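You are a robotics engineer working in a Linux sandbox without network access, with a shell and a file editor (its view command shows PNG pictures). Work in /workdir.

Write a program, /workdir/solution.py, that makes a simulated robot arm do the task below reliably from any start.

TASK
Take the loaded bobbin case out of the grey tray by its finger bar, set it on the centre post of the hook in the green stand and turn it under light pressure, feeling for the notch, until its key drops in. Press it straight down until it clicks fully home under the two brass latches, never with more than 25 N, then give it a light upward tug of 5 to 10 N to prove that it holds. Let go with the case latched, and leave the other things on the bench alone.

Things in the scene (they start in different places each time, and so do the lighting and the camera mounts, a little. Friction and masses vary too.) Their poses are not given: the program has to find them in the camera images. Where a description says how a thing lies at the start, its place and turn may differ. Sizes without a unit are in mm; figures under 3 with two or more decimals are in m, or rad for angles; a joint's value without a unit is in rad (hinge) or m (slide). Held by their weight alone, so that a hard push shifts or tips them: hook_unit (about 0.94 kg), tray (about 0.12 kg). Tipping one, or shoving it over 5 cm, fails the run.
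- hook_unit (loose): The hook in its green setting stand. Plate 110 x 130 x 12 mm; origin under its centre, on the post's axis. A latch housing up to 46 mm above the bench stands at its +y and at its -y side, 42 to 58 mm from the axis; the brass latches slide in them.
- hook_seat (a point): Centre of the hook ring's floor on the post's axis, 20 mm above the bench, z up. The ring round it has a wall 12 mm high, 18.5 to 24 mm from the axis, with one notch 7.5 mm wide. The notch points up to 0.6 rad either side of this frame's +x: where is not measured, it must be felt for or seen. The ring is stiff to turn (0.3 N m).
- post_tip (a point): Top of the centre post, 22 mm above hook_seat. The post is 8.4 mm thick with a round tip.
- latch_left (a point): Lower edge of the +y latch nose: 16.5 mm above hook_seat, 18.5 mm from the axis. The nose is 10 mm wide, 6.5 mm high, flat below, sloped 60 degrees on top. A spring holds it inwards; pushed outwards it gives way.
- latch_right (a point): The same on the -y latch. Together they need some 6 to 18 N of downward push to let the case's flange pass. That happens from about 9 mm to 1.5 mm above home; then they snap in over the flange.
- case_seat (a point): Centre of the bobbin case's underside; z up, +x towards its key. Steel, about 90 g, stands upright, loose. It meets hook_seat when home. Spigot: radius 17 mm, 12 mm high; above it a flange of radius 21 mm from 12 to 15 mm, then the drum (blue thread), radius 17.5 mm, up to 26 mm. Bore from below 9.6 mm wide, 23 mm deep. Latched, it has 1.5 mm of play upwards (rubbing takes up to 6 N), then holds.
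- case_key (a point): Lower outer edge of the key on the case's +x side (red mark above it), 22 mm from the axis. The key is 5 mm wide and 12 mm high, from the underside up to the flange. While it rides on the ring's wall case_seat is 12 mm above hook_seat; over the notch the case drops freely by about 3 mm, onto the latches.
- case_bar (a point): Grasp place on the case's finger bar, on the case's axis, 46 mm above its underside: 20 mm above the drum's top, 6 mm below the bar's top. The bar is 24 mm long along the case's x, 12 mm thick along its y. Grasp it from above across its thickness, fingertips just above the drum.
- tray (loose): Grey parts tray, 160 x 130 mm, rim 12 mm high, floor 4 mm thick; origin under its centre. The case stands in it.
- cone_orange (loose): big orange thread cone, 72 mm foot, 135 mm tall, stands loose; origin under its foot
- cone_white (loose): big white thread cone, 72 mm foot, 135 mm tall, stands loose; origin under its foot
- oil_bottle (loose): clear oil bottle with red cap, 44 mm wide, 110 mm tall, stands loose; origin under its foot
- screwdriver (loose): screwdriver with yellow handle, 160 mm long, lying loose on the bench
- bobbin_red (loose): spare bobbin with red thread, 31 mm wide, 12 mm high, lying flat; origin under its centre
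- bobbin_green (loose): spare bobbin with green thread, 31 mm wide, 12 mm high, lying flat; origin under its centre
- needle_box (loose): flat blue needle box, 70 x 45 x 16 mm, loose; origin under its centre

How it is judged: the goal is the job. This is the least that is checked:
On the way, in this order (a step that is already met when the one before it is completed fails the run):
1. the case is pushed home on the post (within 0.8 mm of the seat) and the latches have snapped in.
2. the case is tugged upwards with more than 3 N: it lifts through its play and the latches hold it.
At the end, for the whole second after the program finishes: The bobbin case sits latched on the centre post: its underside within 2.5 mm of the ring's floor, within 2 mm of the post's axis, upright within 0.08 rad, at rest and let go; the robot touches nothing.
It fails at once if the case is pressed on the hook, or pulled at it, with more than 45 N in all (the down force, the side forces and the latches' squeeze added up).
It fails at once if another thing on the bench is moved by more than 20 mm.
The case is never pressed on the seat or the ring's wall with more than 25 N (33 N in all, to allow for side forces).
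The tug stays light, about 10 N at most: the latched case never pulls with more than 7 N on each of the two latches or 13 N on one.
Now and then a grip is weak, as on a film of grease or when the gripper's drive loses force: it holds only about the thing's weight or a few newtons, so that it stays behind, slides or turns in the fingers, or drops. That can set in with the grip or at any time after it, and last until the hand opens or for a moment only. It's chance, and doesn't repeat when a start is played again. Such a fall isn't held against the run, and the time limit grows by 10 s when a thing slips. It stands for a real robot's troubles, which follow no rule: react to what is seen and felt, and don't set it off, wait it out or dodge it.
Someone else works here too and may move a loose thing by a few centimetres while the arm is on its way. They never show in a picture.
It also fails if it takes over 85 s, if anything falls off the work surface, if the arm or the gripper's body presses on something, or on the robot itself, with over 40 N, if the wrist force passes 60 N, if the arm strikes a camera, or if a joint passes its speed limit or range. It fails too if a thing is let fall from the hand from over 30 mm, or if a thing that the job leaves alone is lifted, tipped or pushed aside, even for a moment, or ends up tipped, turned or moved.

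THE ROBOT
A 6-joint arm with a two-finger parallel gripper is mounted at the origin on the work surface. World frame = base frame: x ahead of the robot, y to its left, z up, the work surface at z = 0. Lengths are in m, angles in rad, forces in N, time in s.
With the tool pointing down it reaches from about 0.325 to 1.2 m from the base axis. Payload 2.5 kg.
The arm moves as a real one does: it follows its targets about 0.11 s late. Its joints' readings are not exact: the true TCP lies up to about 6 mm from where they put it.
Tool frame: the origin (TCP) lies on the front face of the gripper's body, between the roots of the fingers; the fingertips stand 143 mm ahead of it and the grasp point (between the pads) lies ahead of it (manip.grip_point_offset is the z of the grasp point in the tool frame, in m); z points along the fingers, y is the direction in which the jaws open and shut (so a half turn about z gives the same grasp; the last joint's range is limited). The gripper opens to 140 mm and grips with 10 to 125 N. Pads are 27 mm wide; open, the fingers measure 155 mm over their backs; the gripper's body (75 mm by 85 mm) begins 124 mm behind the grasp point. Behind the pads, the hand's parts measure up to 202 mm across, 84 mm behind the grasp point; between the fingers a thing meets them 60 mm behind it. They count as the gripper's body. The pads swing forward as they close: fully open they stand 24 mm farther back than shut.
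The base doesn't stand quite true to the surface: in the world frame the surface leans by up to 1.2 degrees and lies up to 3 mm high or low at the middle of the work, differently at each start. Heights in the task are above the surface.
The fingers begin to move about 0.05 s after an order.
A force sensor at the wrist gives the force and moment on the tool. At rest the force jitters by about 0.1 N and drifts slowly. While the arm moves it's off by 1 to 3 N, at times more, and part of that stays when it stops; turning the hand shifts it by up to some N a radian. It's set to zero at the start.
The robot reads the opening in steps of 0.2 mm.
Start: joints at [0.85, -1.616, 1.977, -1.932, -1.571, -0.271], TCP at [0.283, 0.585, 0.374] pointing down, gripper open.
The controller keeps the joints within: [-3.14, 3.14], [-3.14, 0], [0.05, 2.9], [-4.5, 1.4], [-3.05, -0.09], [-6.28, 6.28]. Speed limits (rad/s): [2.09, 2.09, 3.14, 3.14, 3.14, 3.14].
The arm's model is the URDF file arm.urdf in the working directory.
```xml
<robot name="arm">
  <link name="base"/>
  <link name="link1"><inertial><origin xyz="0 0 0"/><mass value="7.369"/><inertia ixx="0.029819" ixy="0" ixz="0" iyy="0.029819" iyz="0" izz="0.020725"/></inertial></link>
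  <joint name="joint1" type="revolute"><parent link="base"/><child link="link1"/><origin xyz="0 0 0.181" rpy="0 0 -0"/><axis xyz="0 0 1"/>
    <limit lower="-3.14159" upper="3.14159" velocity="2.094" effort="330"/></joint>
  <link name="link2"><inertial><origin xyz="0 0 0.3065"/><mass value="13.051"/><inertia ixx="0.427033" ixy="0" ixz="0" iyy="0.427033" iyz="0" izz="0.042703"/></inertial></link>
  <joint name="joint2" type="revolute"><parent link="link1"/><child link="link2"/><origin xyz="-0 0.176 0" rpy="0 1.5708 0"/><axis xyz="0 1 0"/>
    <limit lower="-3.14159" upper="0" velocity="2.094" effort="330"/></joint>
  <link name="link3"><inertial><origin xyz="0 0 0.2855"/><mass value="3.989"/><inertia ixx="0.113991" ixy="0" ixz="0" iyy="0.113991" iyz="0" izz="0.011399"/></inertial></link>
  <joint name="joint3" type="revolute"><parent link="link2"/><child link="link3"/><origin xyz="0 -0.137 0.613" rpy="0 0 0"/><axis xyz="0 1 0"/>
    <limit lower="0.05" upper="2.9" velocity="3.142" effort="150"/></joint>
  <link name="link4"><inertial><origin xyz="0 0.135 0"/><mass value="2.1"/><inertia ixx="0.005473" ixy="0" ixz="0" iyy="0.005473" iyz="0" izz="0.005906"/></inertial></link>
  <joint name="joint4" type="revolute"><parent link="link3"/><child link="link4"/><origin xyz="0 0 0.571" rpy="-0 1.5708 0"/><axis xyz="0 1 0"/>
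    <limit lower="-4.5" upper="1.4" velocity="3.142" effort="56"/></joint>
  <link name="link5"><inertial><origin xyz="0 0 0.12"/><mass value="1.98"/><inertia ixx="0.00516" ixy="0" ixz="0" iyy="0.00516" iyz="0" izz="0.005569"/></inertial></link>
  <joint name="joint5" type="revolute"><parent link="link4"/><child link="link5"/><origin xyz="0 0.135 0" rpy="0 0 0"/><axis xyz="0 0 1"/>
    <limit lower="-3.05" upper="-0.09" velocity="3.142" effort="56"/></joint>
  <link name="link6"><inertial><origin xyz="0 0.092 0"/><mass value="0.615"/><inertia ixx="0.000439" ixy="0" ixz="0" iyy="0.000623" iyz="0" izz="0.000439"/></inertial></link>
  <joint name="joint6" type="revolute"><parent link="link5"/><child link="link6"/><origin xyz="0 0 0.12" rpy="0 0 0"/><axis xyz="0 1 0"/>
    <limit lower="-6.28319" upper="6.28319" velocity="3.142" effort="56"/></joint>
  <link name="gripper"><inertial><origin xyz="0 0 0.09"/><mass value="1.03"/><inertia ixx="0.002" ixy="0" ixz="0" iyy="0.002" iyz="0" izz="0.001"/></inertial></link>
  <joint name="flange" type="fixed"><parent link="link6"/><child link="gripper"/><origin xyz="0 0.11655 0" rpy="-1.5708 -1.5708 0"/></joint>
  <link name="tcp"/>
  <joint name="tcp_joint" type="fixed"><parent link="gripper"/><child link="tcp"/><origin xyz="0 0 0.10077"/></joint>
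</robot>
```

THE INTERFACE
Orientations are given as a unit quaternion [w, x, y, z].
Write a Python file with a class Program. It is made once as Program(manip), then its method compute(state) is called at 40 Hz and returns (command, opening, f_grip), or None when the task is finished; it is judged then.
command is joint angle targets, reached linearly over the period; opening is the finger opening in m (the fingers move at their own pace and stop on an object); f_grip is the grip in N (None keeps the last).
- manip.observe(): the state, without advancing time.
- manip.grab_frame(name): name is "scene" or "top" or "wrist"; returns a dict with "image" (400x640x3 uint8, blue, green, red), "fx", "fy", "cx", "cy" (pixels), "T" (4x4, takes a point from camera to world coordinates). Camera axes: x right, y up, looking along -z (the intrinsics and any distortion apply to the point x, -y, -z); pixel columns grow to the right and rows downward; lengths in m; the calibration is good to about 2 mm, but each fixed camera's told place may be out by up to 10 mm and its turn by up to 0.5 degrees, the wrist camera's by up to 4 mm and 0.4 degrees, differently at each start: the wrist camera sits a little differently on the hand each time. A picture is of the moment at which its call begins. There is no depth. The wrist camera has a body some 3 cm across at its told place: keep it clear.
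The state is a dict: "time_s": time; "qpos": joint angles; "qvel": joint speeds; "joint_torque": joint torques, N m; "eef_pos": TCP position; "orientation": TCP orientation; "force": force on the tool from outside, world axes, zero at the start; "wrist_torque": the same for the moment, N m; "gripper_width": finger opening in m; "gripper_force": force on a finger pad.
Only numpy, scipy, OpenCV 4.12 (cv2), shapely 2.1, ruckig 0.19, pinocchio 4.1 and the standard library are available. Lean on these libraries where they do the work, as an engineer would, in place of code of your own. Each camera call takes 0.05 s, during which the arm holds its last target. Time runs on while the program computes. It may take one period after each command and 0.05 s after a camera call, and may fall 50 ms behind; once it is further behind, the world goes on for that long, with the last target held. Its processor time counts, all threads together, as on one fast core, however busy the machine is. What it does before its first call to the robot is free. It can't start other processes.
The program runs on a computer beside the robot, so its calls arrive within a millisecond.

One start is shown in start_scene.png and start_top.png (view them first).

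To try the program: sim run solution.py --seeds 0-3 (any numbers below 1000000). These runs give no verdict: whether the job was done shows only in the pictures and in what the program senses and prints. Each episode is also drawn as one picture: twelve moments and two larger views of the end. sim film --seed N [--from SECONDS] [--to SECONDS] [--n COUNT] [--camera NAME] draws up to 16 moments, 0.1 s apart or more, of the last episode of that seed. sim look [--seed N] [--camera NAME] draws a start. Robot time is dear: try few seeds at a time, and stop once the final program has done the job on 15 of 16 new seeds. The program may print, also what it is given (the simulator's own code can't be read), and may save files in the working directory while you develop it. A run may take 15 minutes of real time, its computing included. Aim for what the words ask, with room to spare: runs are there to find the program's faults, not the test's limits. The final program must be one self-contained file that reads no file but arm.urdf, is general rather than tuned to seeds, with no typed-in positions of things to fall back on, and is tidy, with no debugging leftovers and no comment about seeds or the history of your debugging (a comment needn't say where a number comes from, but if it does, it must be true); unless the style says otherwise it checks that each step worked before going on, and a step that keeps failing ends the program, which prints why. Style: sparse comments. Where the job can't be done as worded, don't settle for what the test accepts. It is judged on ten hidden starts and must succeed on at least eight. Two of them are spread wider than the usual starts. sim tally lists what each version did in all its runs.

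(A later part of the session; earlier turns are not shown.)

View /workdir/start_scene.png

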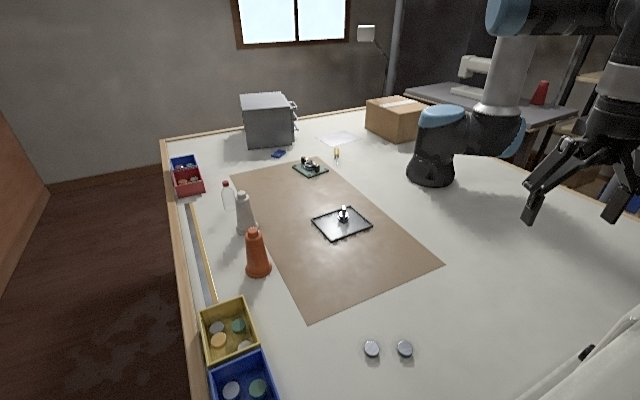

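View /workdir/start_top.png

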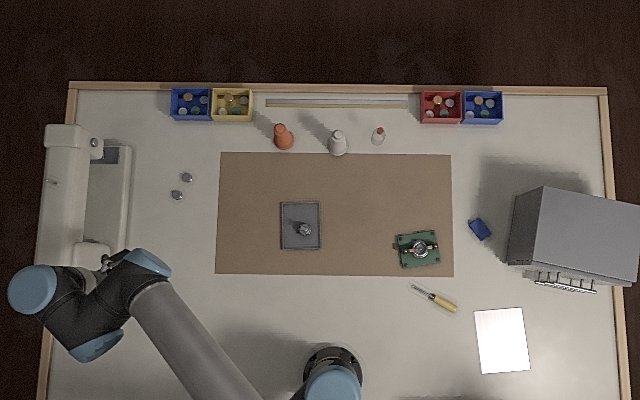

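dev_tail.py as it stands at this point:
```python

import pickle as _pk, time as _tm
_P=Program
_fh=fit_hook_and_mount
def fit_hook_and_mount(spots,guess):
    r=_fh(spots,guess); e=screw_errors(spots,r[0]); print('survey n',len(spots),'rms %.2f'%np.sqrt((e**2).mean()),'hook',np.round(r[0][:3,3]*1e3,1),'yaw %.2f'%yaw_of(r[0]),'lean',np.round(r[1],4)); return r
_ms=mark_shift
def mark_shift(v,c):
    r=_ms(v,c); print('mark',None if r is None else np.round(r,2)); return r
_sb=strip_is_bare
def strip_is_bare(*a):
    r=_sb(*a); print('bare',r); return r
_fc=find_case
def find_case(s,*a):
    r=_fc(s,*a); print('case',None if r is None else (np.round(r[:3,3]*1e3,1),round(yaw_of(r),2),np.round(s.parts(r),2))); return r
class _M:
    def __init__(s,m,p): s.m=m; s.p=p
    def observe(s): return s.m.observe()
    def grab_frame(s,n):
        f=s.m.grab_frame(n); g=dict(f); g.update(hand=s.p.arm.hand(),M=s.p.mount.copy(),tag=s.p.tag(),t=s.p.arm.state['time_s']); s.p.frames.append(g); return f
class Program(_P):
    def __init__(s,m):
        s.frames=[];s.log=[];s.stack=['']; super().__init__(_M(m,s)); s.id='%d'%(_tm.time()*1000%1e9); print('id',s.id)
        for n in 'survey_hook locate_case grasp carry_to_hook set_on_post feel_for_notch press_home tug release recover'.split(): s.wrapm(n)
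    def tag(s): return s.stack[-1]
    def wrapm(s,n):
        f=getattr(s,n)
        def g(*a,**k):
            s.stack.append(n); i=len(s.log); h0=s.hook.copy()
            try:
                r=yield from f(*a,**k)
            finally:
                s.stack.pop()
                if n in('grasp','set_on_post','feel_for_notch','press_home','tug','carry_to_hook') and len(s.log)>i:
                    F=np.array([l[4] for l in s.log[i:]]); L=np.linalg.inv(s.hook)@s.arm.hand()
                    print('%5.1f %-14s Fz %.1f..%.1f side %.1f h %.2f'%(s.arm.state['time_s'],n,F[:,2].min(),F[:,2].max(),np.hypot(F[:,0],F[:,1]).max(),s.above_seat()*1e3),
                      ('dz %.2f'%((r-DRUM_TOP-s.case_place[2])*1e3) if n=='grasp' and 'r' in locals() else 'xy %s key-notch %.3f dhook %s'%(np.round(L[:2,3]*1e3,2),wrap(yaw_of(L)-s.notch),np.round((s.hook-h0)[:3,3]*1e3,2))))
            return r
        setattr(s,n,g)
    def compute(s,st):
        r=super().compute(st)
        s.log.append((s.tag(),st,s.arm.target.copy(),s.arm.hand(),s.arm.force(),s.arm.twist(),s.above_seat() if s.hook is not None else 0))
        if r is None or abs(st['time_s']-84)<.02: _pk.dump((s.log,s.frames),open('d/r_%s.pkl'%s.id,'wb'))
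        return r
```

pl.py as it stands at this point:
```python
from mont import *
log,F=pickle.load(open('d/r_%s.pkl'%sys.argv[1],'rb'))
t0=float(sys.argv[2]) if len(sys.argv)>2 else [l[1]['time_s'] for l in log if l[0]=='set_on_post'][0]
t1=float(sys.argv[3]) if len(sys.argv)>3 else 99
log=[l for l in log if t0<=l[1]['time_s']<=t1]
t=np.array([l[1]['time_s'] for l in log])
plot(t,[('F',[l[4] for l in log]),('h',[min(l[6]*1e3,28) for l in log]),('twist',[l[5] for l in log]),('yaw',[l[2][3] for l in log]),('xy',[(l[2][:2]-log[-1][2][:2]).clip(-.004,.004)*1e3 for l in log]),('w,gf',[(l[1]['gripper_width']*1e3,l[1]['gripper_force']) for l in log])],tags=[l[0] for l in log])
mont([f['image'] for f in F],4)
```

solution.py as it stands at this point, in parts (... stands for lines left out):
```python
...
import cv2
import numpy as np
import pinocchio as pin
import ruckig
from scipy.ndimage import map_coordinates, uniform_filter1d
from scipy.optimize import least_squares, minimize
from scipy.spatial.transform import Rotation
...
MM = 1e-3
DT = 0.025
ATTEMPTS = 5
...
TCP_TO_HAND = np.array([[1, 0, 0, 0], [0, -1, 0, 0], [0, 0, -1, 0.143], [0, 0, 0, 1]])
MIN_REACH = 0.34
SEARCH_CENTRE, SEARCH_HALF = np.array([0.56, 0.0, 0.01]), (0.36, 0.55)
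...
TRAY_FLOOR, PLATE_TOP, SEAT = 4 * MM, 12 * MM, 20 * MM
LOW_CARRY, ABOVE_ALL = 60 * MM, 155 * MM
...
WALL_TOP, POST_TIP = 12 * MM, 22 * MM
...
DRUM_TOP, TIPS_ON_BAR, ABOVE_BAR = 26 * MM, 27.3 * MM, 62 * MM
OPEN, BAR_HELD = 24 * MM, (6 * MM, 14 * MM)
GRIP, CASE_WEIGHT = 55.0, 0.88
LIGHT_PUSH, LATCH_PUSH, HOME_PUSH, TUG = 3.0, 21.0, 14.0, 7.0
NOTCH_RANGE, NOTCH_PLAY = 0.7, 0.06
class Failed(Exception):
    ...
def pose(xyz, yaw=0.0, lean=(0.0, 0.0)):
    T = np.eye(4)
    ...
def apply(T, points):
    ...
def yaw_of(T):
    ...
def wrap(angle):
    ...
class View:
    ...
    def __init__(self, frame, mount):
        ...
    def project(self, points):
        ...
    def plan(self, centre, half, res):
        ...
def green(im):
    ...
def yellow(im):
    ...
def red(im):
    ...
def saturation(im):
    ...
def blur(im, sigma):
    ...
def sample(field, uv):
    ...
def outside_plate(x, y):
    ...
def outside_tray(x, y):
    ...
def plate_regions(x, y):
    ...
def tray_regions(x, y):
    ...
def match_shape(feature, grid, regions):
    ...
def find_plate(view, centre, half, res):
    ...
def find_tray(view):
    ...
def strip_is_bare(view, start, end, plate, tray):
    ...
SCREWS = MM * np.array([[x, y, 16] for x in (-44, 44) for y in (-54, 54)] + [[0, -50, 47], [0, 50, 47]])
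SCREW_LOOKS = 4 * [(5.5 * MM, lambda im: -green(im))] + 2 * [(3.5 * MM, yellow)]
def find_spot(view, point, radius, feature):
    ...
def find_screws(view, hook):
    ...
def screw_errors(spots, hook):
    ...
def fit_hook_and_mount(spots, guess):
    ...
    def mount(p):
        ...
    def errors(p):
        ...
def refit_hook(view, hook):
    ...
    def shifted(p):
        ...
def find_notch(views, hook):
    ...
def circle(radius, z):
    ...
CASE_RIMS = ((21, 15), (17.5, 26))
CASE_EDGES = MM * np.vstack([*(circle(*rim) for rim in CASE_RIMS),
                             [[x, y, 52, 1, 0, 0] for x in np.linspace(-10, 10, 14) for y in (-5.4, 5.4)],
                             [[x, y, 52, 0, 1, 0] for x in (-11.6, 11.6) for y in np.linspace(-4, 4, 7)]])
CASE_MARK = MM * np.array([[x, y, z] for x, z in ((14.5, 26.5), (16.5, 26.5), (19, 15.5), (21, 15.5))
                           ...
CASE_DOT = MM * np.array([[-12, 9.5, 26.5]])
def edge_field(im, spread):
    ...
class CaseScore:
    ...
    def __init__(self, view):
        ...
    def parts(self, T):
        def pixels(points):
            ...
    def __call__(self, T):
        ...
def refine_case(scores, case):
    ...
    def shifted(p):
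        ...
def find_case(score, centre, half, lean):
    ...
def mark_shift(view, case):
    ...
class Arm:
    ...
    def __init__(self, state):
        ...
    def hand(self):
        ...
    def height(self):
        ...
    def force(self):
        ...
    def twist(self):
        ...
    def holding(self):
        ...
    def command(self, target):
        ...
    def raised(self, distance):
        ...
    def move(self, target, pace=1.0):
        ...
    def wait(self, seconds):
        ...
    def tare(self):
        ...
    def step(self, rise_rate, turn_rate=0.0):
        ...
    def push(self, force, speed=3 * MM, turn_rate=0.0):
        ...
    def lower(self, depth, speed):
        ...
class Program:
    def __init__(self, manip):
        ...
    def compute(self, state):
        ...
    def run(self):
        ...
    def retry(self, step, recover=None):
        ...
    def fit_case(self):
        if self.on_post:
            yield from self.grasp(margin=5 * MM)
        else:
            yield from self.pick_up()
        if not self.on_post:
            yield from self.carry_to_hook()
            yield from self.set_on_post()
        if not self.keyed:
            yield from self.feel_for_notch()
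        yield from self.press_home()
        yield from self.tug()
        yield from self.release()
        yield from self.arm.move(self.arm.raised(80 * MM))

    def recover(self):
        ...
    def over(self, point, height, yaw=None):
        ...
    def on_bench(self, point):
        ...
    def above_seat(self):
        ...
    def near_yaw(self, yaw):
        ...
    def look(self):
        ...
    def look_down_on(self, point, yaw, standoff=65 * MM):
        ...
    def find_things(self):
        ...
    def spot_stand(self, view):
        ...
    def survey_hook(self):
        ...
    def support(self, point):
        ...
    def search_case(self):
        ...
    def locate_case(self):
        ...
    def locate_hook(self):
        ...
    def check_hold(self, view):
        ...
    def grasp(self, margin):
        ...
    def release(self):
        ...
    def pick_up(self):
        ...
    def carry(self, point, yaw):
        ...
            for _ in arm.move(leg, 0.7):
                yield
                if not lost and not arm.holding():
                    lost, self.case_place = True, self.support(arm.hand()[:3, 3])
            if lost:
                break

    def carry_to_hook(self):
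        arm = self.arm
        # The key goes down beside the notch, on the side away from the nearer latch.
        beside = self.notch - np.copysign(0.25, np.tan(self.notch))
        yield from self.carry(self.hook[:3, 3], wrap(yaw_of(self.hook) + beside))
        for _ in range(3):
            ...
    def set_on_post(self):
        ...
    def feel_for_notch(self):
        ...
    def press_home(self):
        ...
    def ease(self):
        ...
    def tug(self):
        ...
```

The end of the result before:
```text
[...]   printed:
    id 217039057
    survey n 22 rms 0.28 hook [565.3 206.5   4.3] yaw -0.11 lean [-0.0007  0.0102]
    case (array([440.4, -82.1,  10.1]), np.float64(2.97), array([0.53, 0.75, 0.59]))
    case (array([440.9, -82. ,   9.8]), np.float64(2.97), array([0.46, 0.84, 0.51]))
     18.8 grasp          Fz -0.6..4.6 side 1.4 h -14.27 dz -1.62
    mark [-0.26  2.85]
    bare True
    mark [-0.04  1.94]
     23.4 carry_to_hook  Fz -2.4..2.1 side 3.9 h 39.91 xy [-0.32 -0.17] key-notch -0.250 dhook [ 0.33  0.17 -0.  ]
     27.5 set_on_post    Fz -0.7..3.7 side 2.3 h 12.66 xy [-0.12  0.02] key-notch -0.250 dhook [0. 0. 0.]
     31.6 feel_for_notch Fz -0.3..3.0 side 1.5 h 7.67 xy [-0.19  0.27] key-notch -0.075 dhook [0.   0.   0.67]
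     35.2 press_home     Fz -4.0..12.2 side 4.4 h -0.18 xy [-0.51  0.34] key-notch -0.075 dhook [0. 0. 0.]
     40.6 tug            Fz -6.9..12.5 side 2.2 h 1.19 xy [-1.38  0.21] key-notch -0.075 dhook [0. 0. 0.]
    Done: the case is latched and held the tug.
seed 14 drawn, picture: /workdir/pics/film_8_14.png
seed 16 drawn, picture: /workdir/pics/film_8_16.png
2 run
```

```bash
cd /workdir; sed -i "s/s.id='%d'%(_tm.time()\*1000%1e9)/s.id=__import__('os').urandom(3).hex()/" dev_tail.py; python3 pl.py 217039057
```

View /workdir/m2.png

View /workdir/pics/film_8_16.png

View /workdir/m.png

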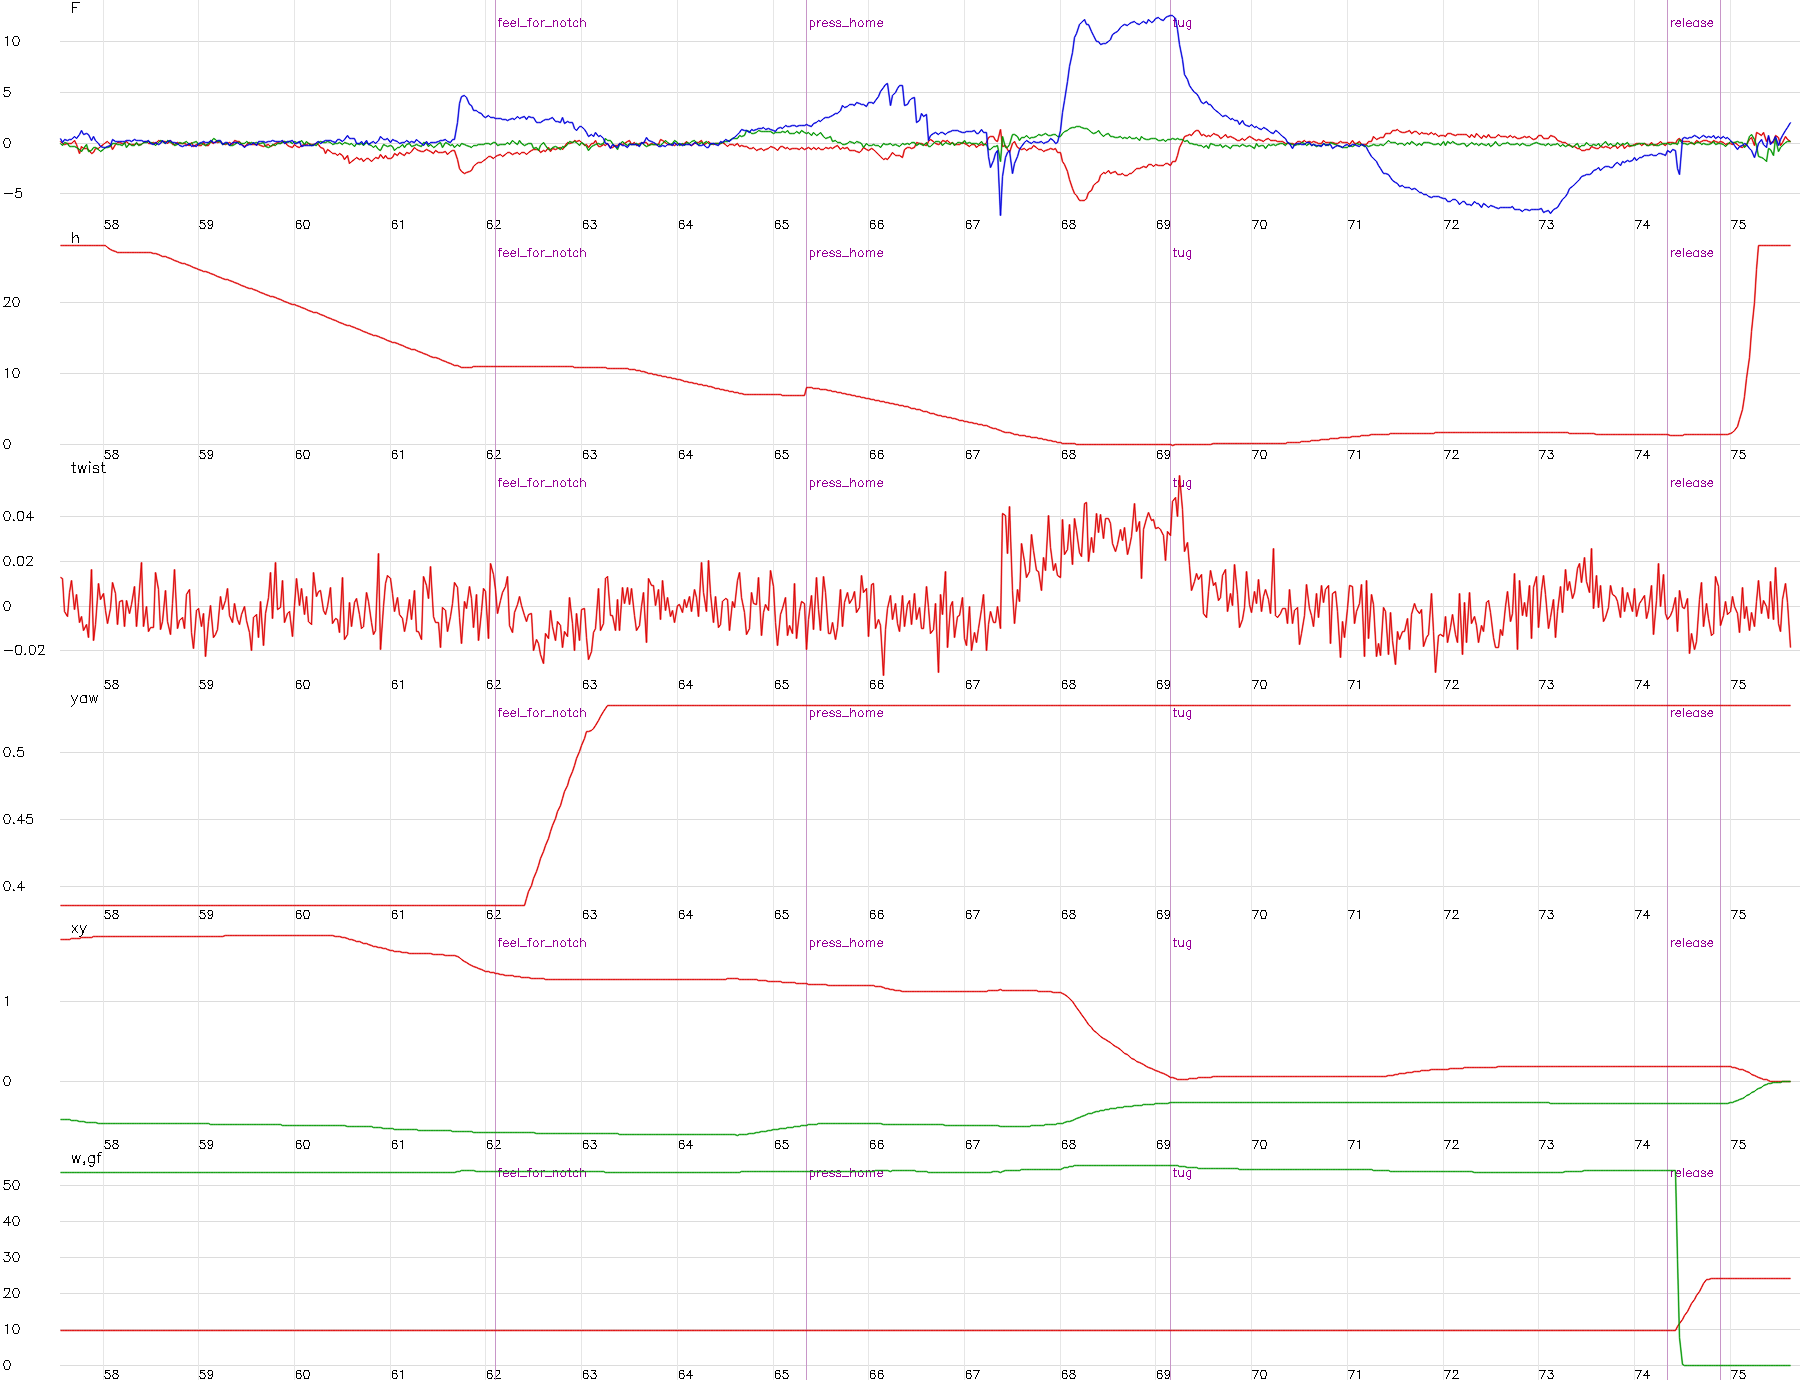

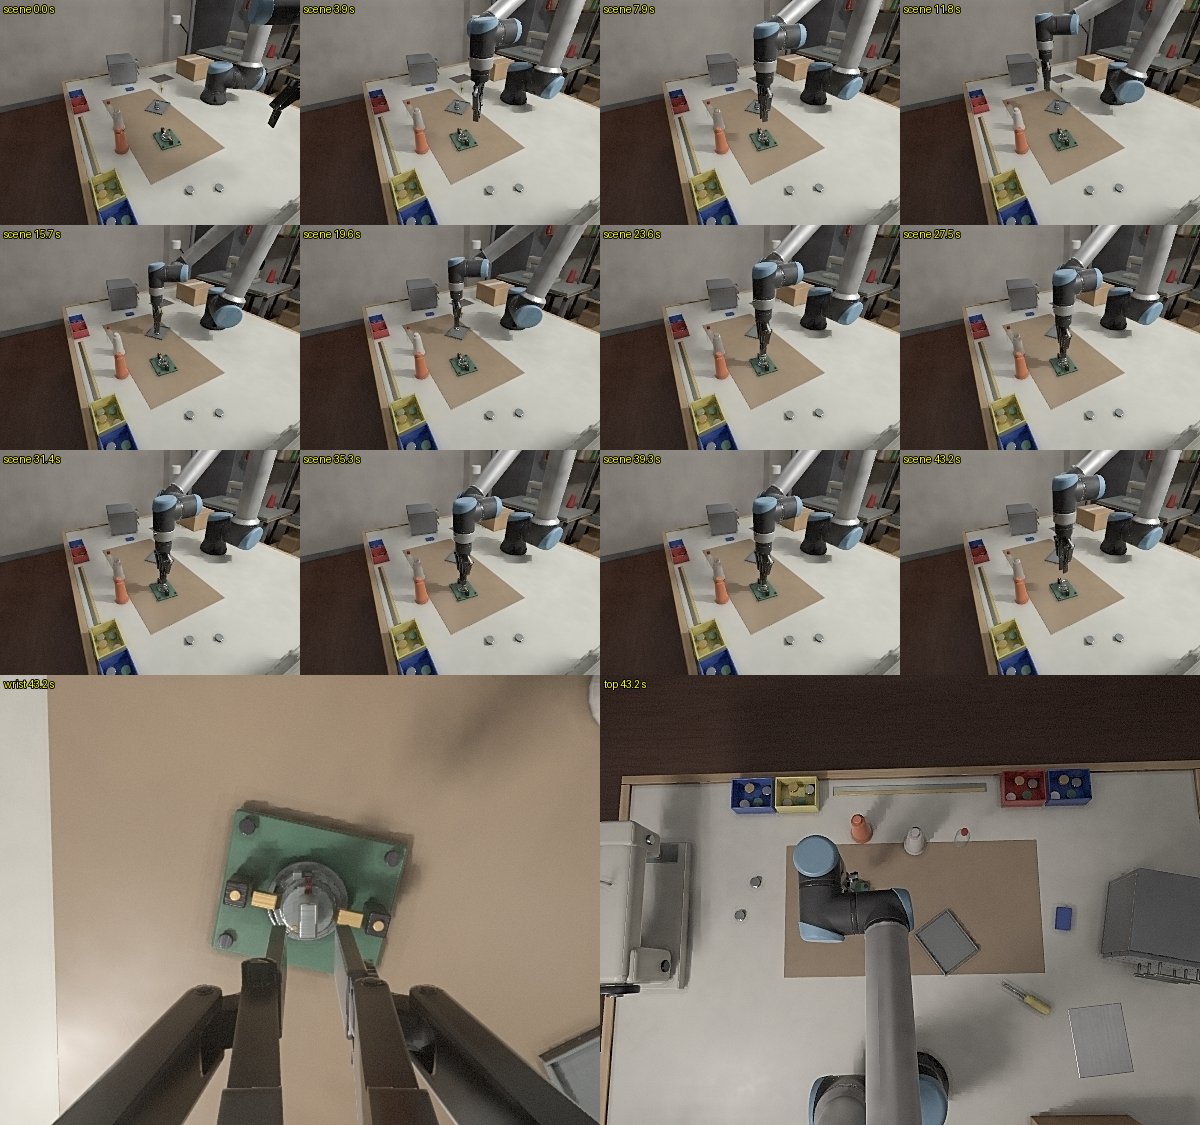

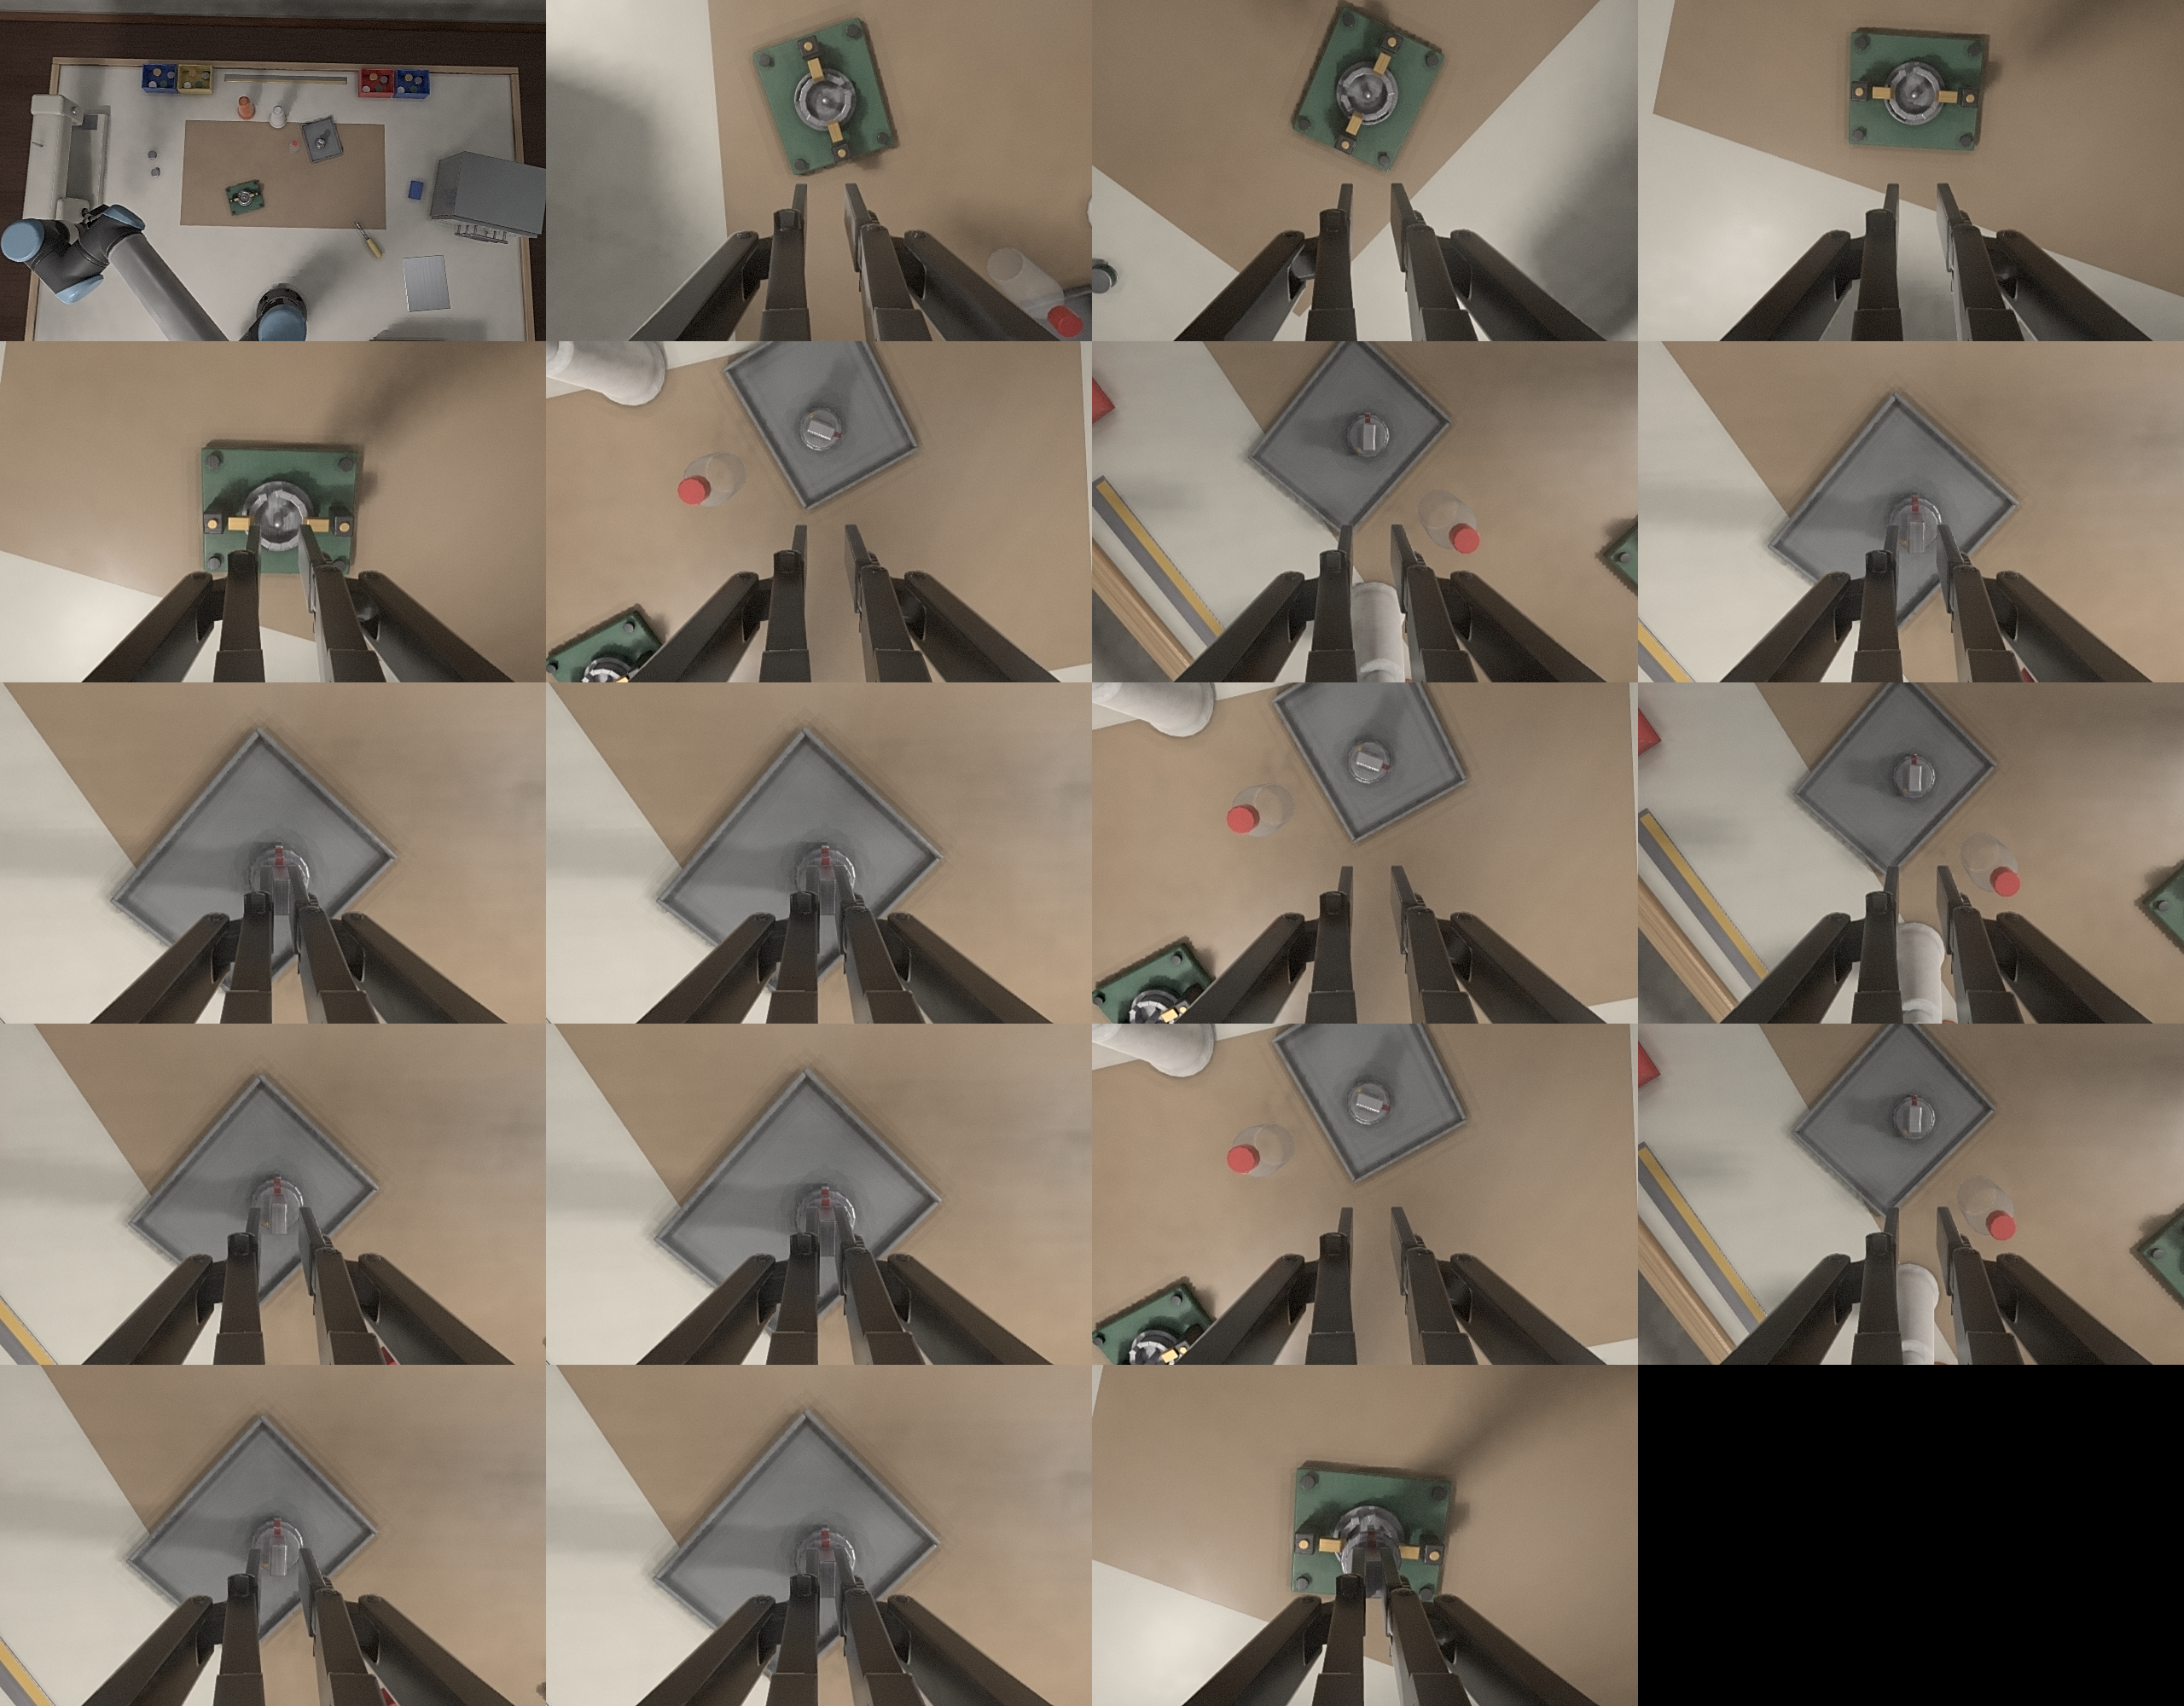

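```bash
cd /workdir; cat > t6.py <<'E'
import sys,pickle,mont
from solution import *
I=[]
for id in sys.argv[1:]:
  log,F=pickle.load(open('d/r_%s.pkl'%id,'rb'))
  for f in F:
    if f['tag'] in('','carry_to_hook') and f['t']>5:
        v=View(f,f['M']); C=f['hand']@pose([0,0,-TIPS_ON_BAR]); u,w=v.project(apply(C,CASE_MARK)).mean(0); k=7;r=24
        M=np.array([[k,0,k*(r-u)],[0,k,k*(r-w)]]); im=cv2.warpAffine(v.image,M,(2*r*k,2*r*k),flags=cv2.INTER_CUBIC)
        rd=cv2.cvtColor((red(im)*400).clip(0,255).astype(np.uint8),cv2.COLOR_GRAY2BGR); im=im.clip(0,255).astype(np.uint8)
        for P,c in ((CASE_EDGES[:,:3],(0,255,0)),(CASE_MARK,(255,255,0))):
            for p in v.project(apply(C,P)): cv2.circle(im,tuple(int(round(a)) for a in M@[*p,1]),1,c,-1)
        cv2.putText(im,str(np.round(mark_shift(v,C),1)),(5,15),0,.5,(255,255,255))
        I.append(np.vstack([im,rd]))
mont.mont(I,6)
E
python3 t6.py 217039057
```

View /workdir/m.png

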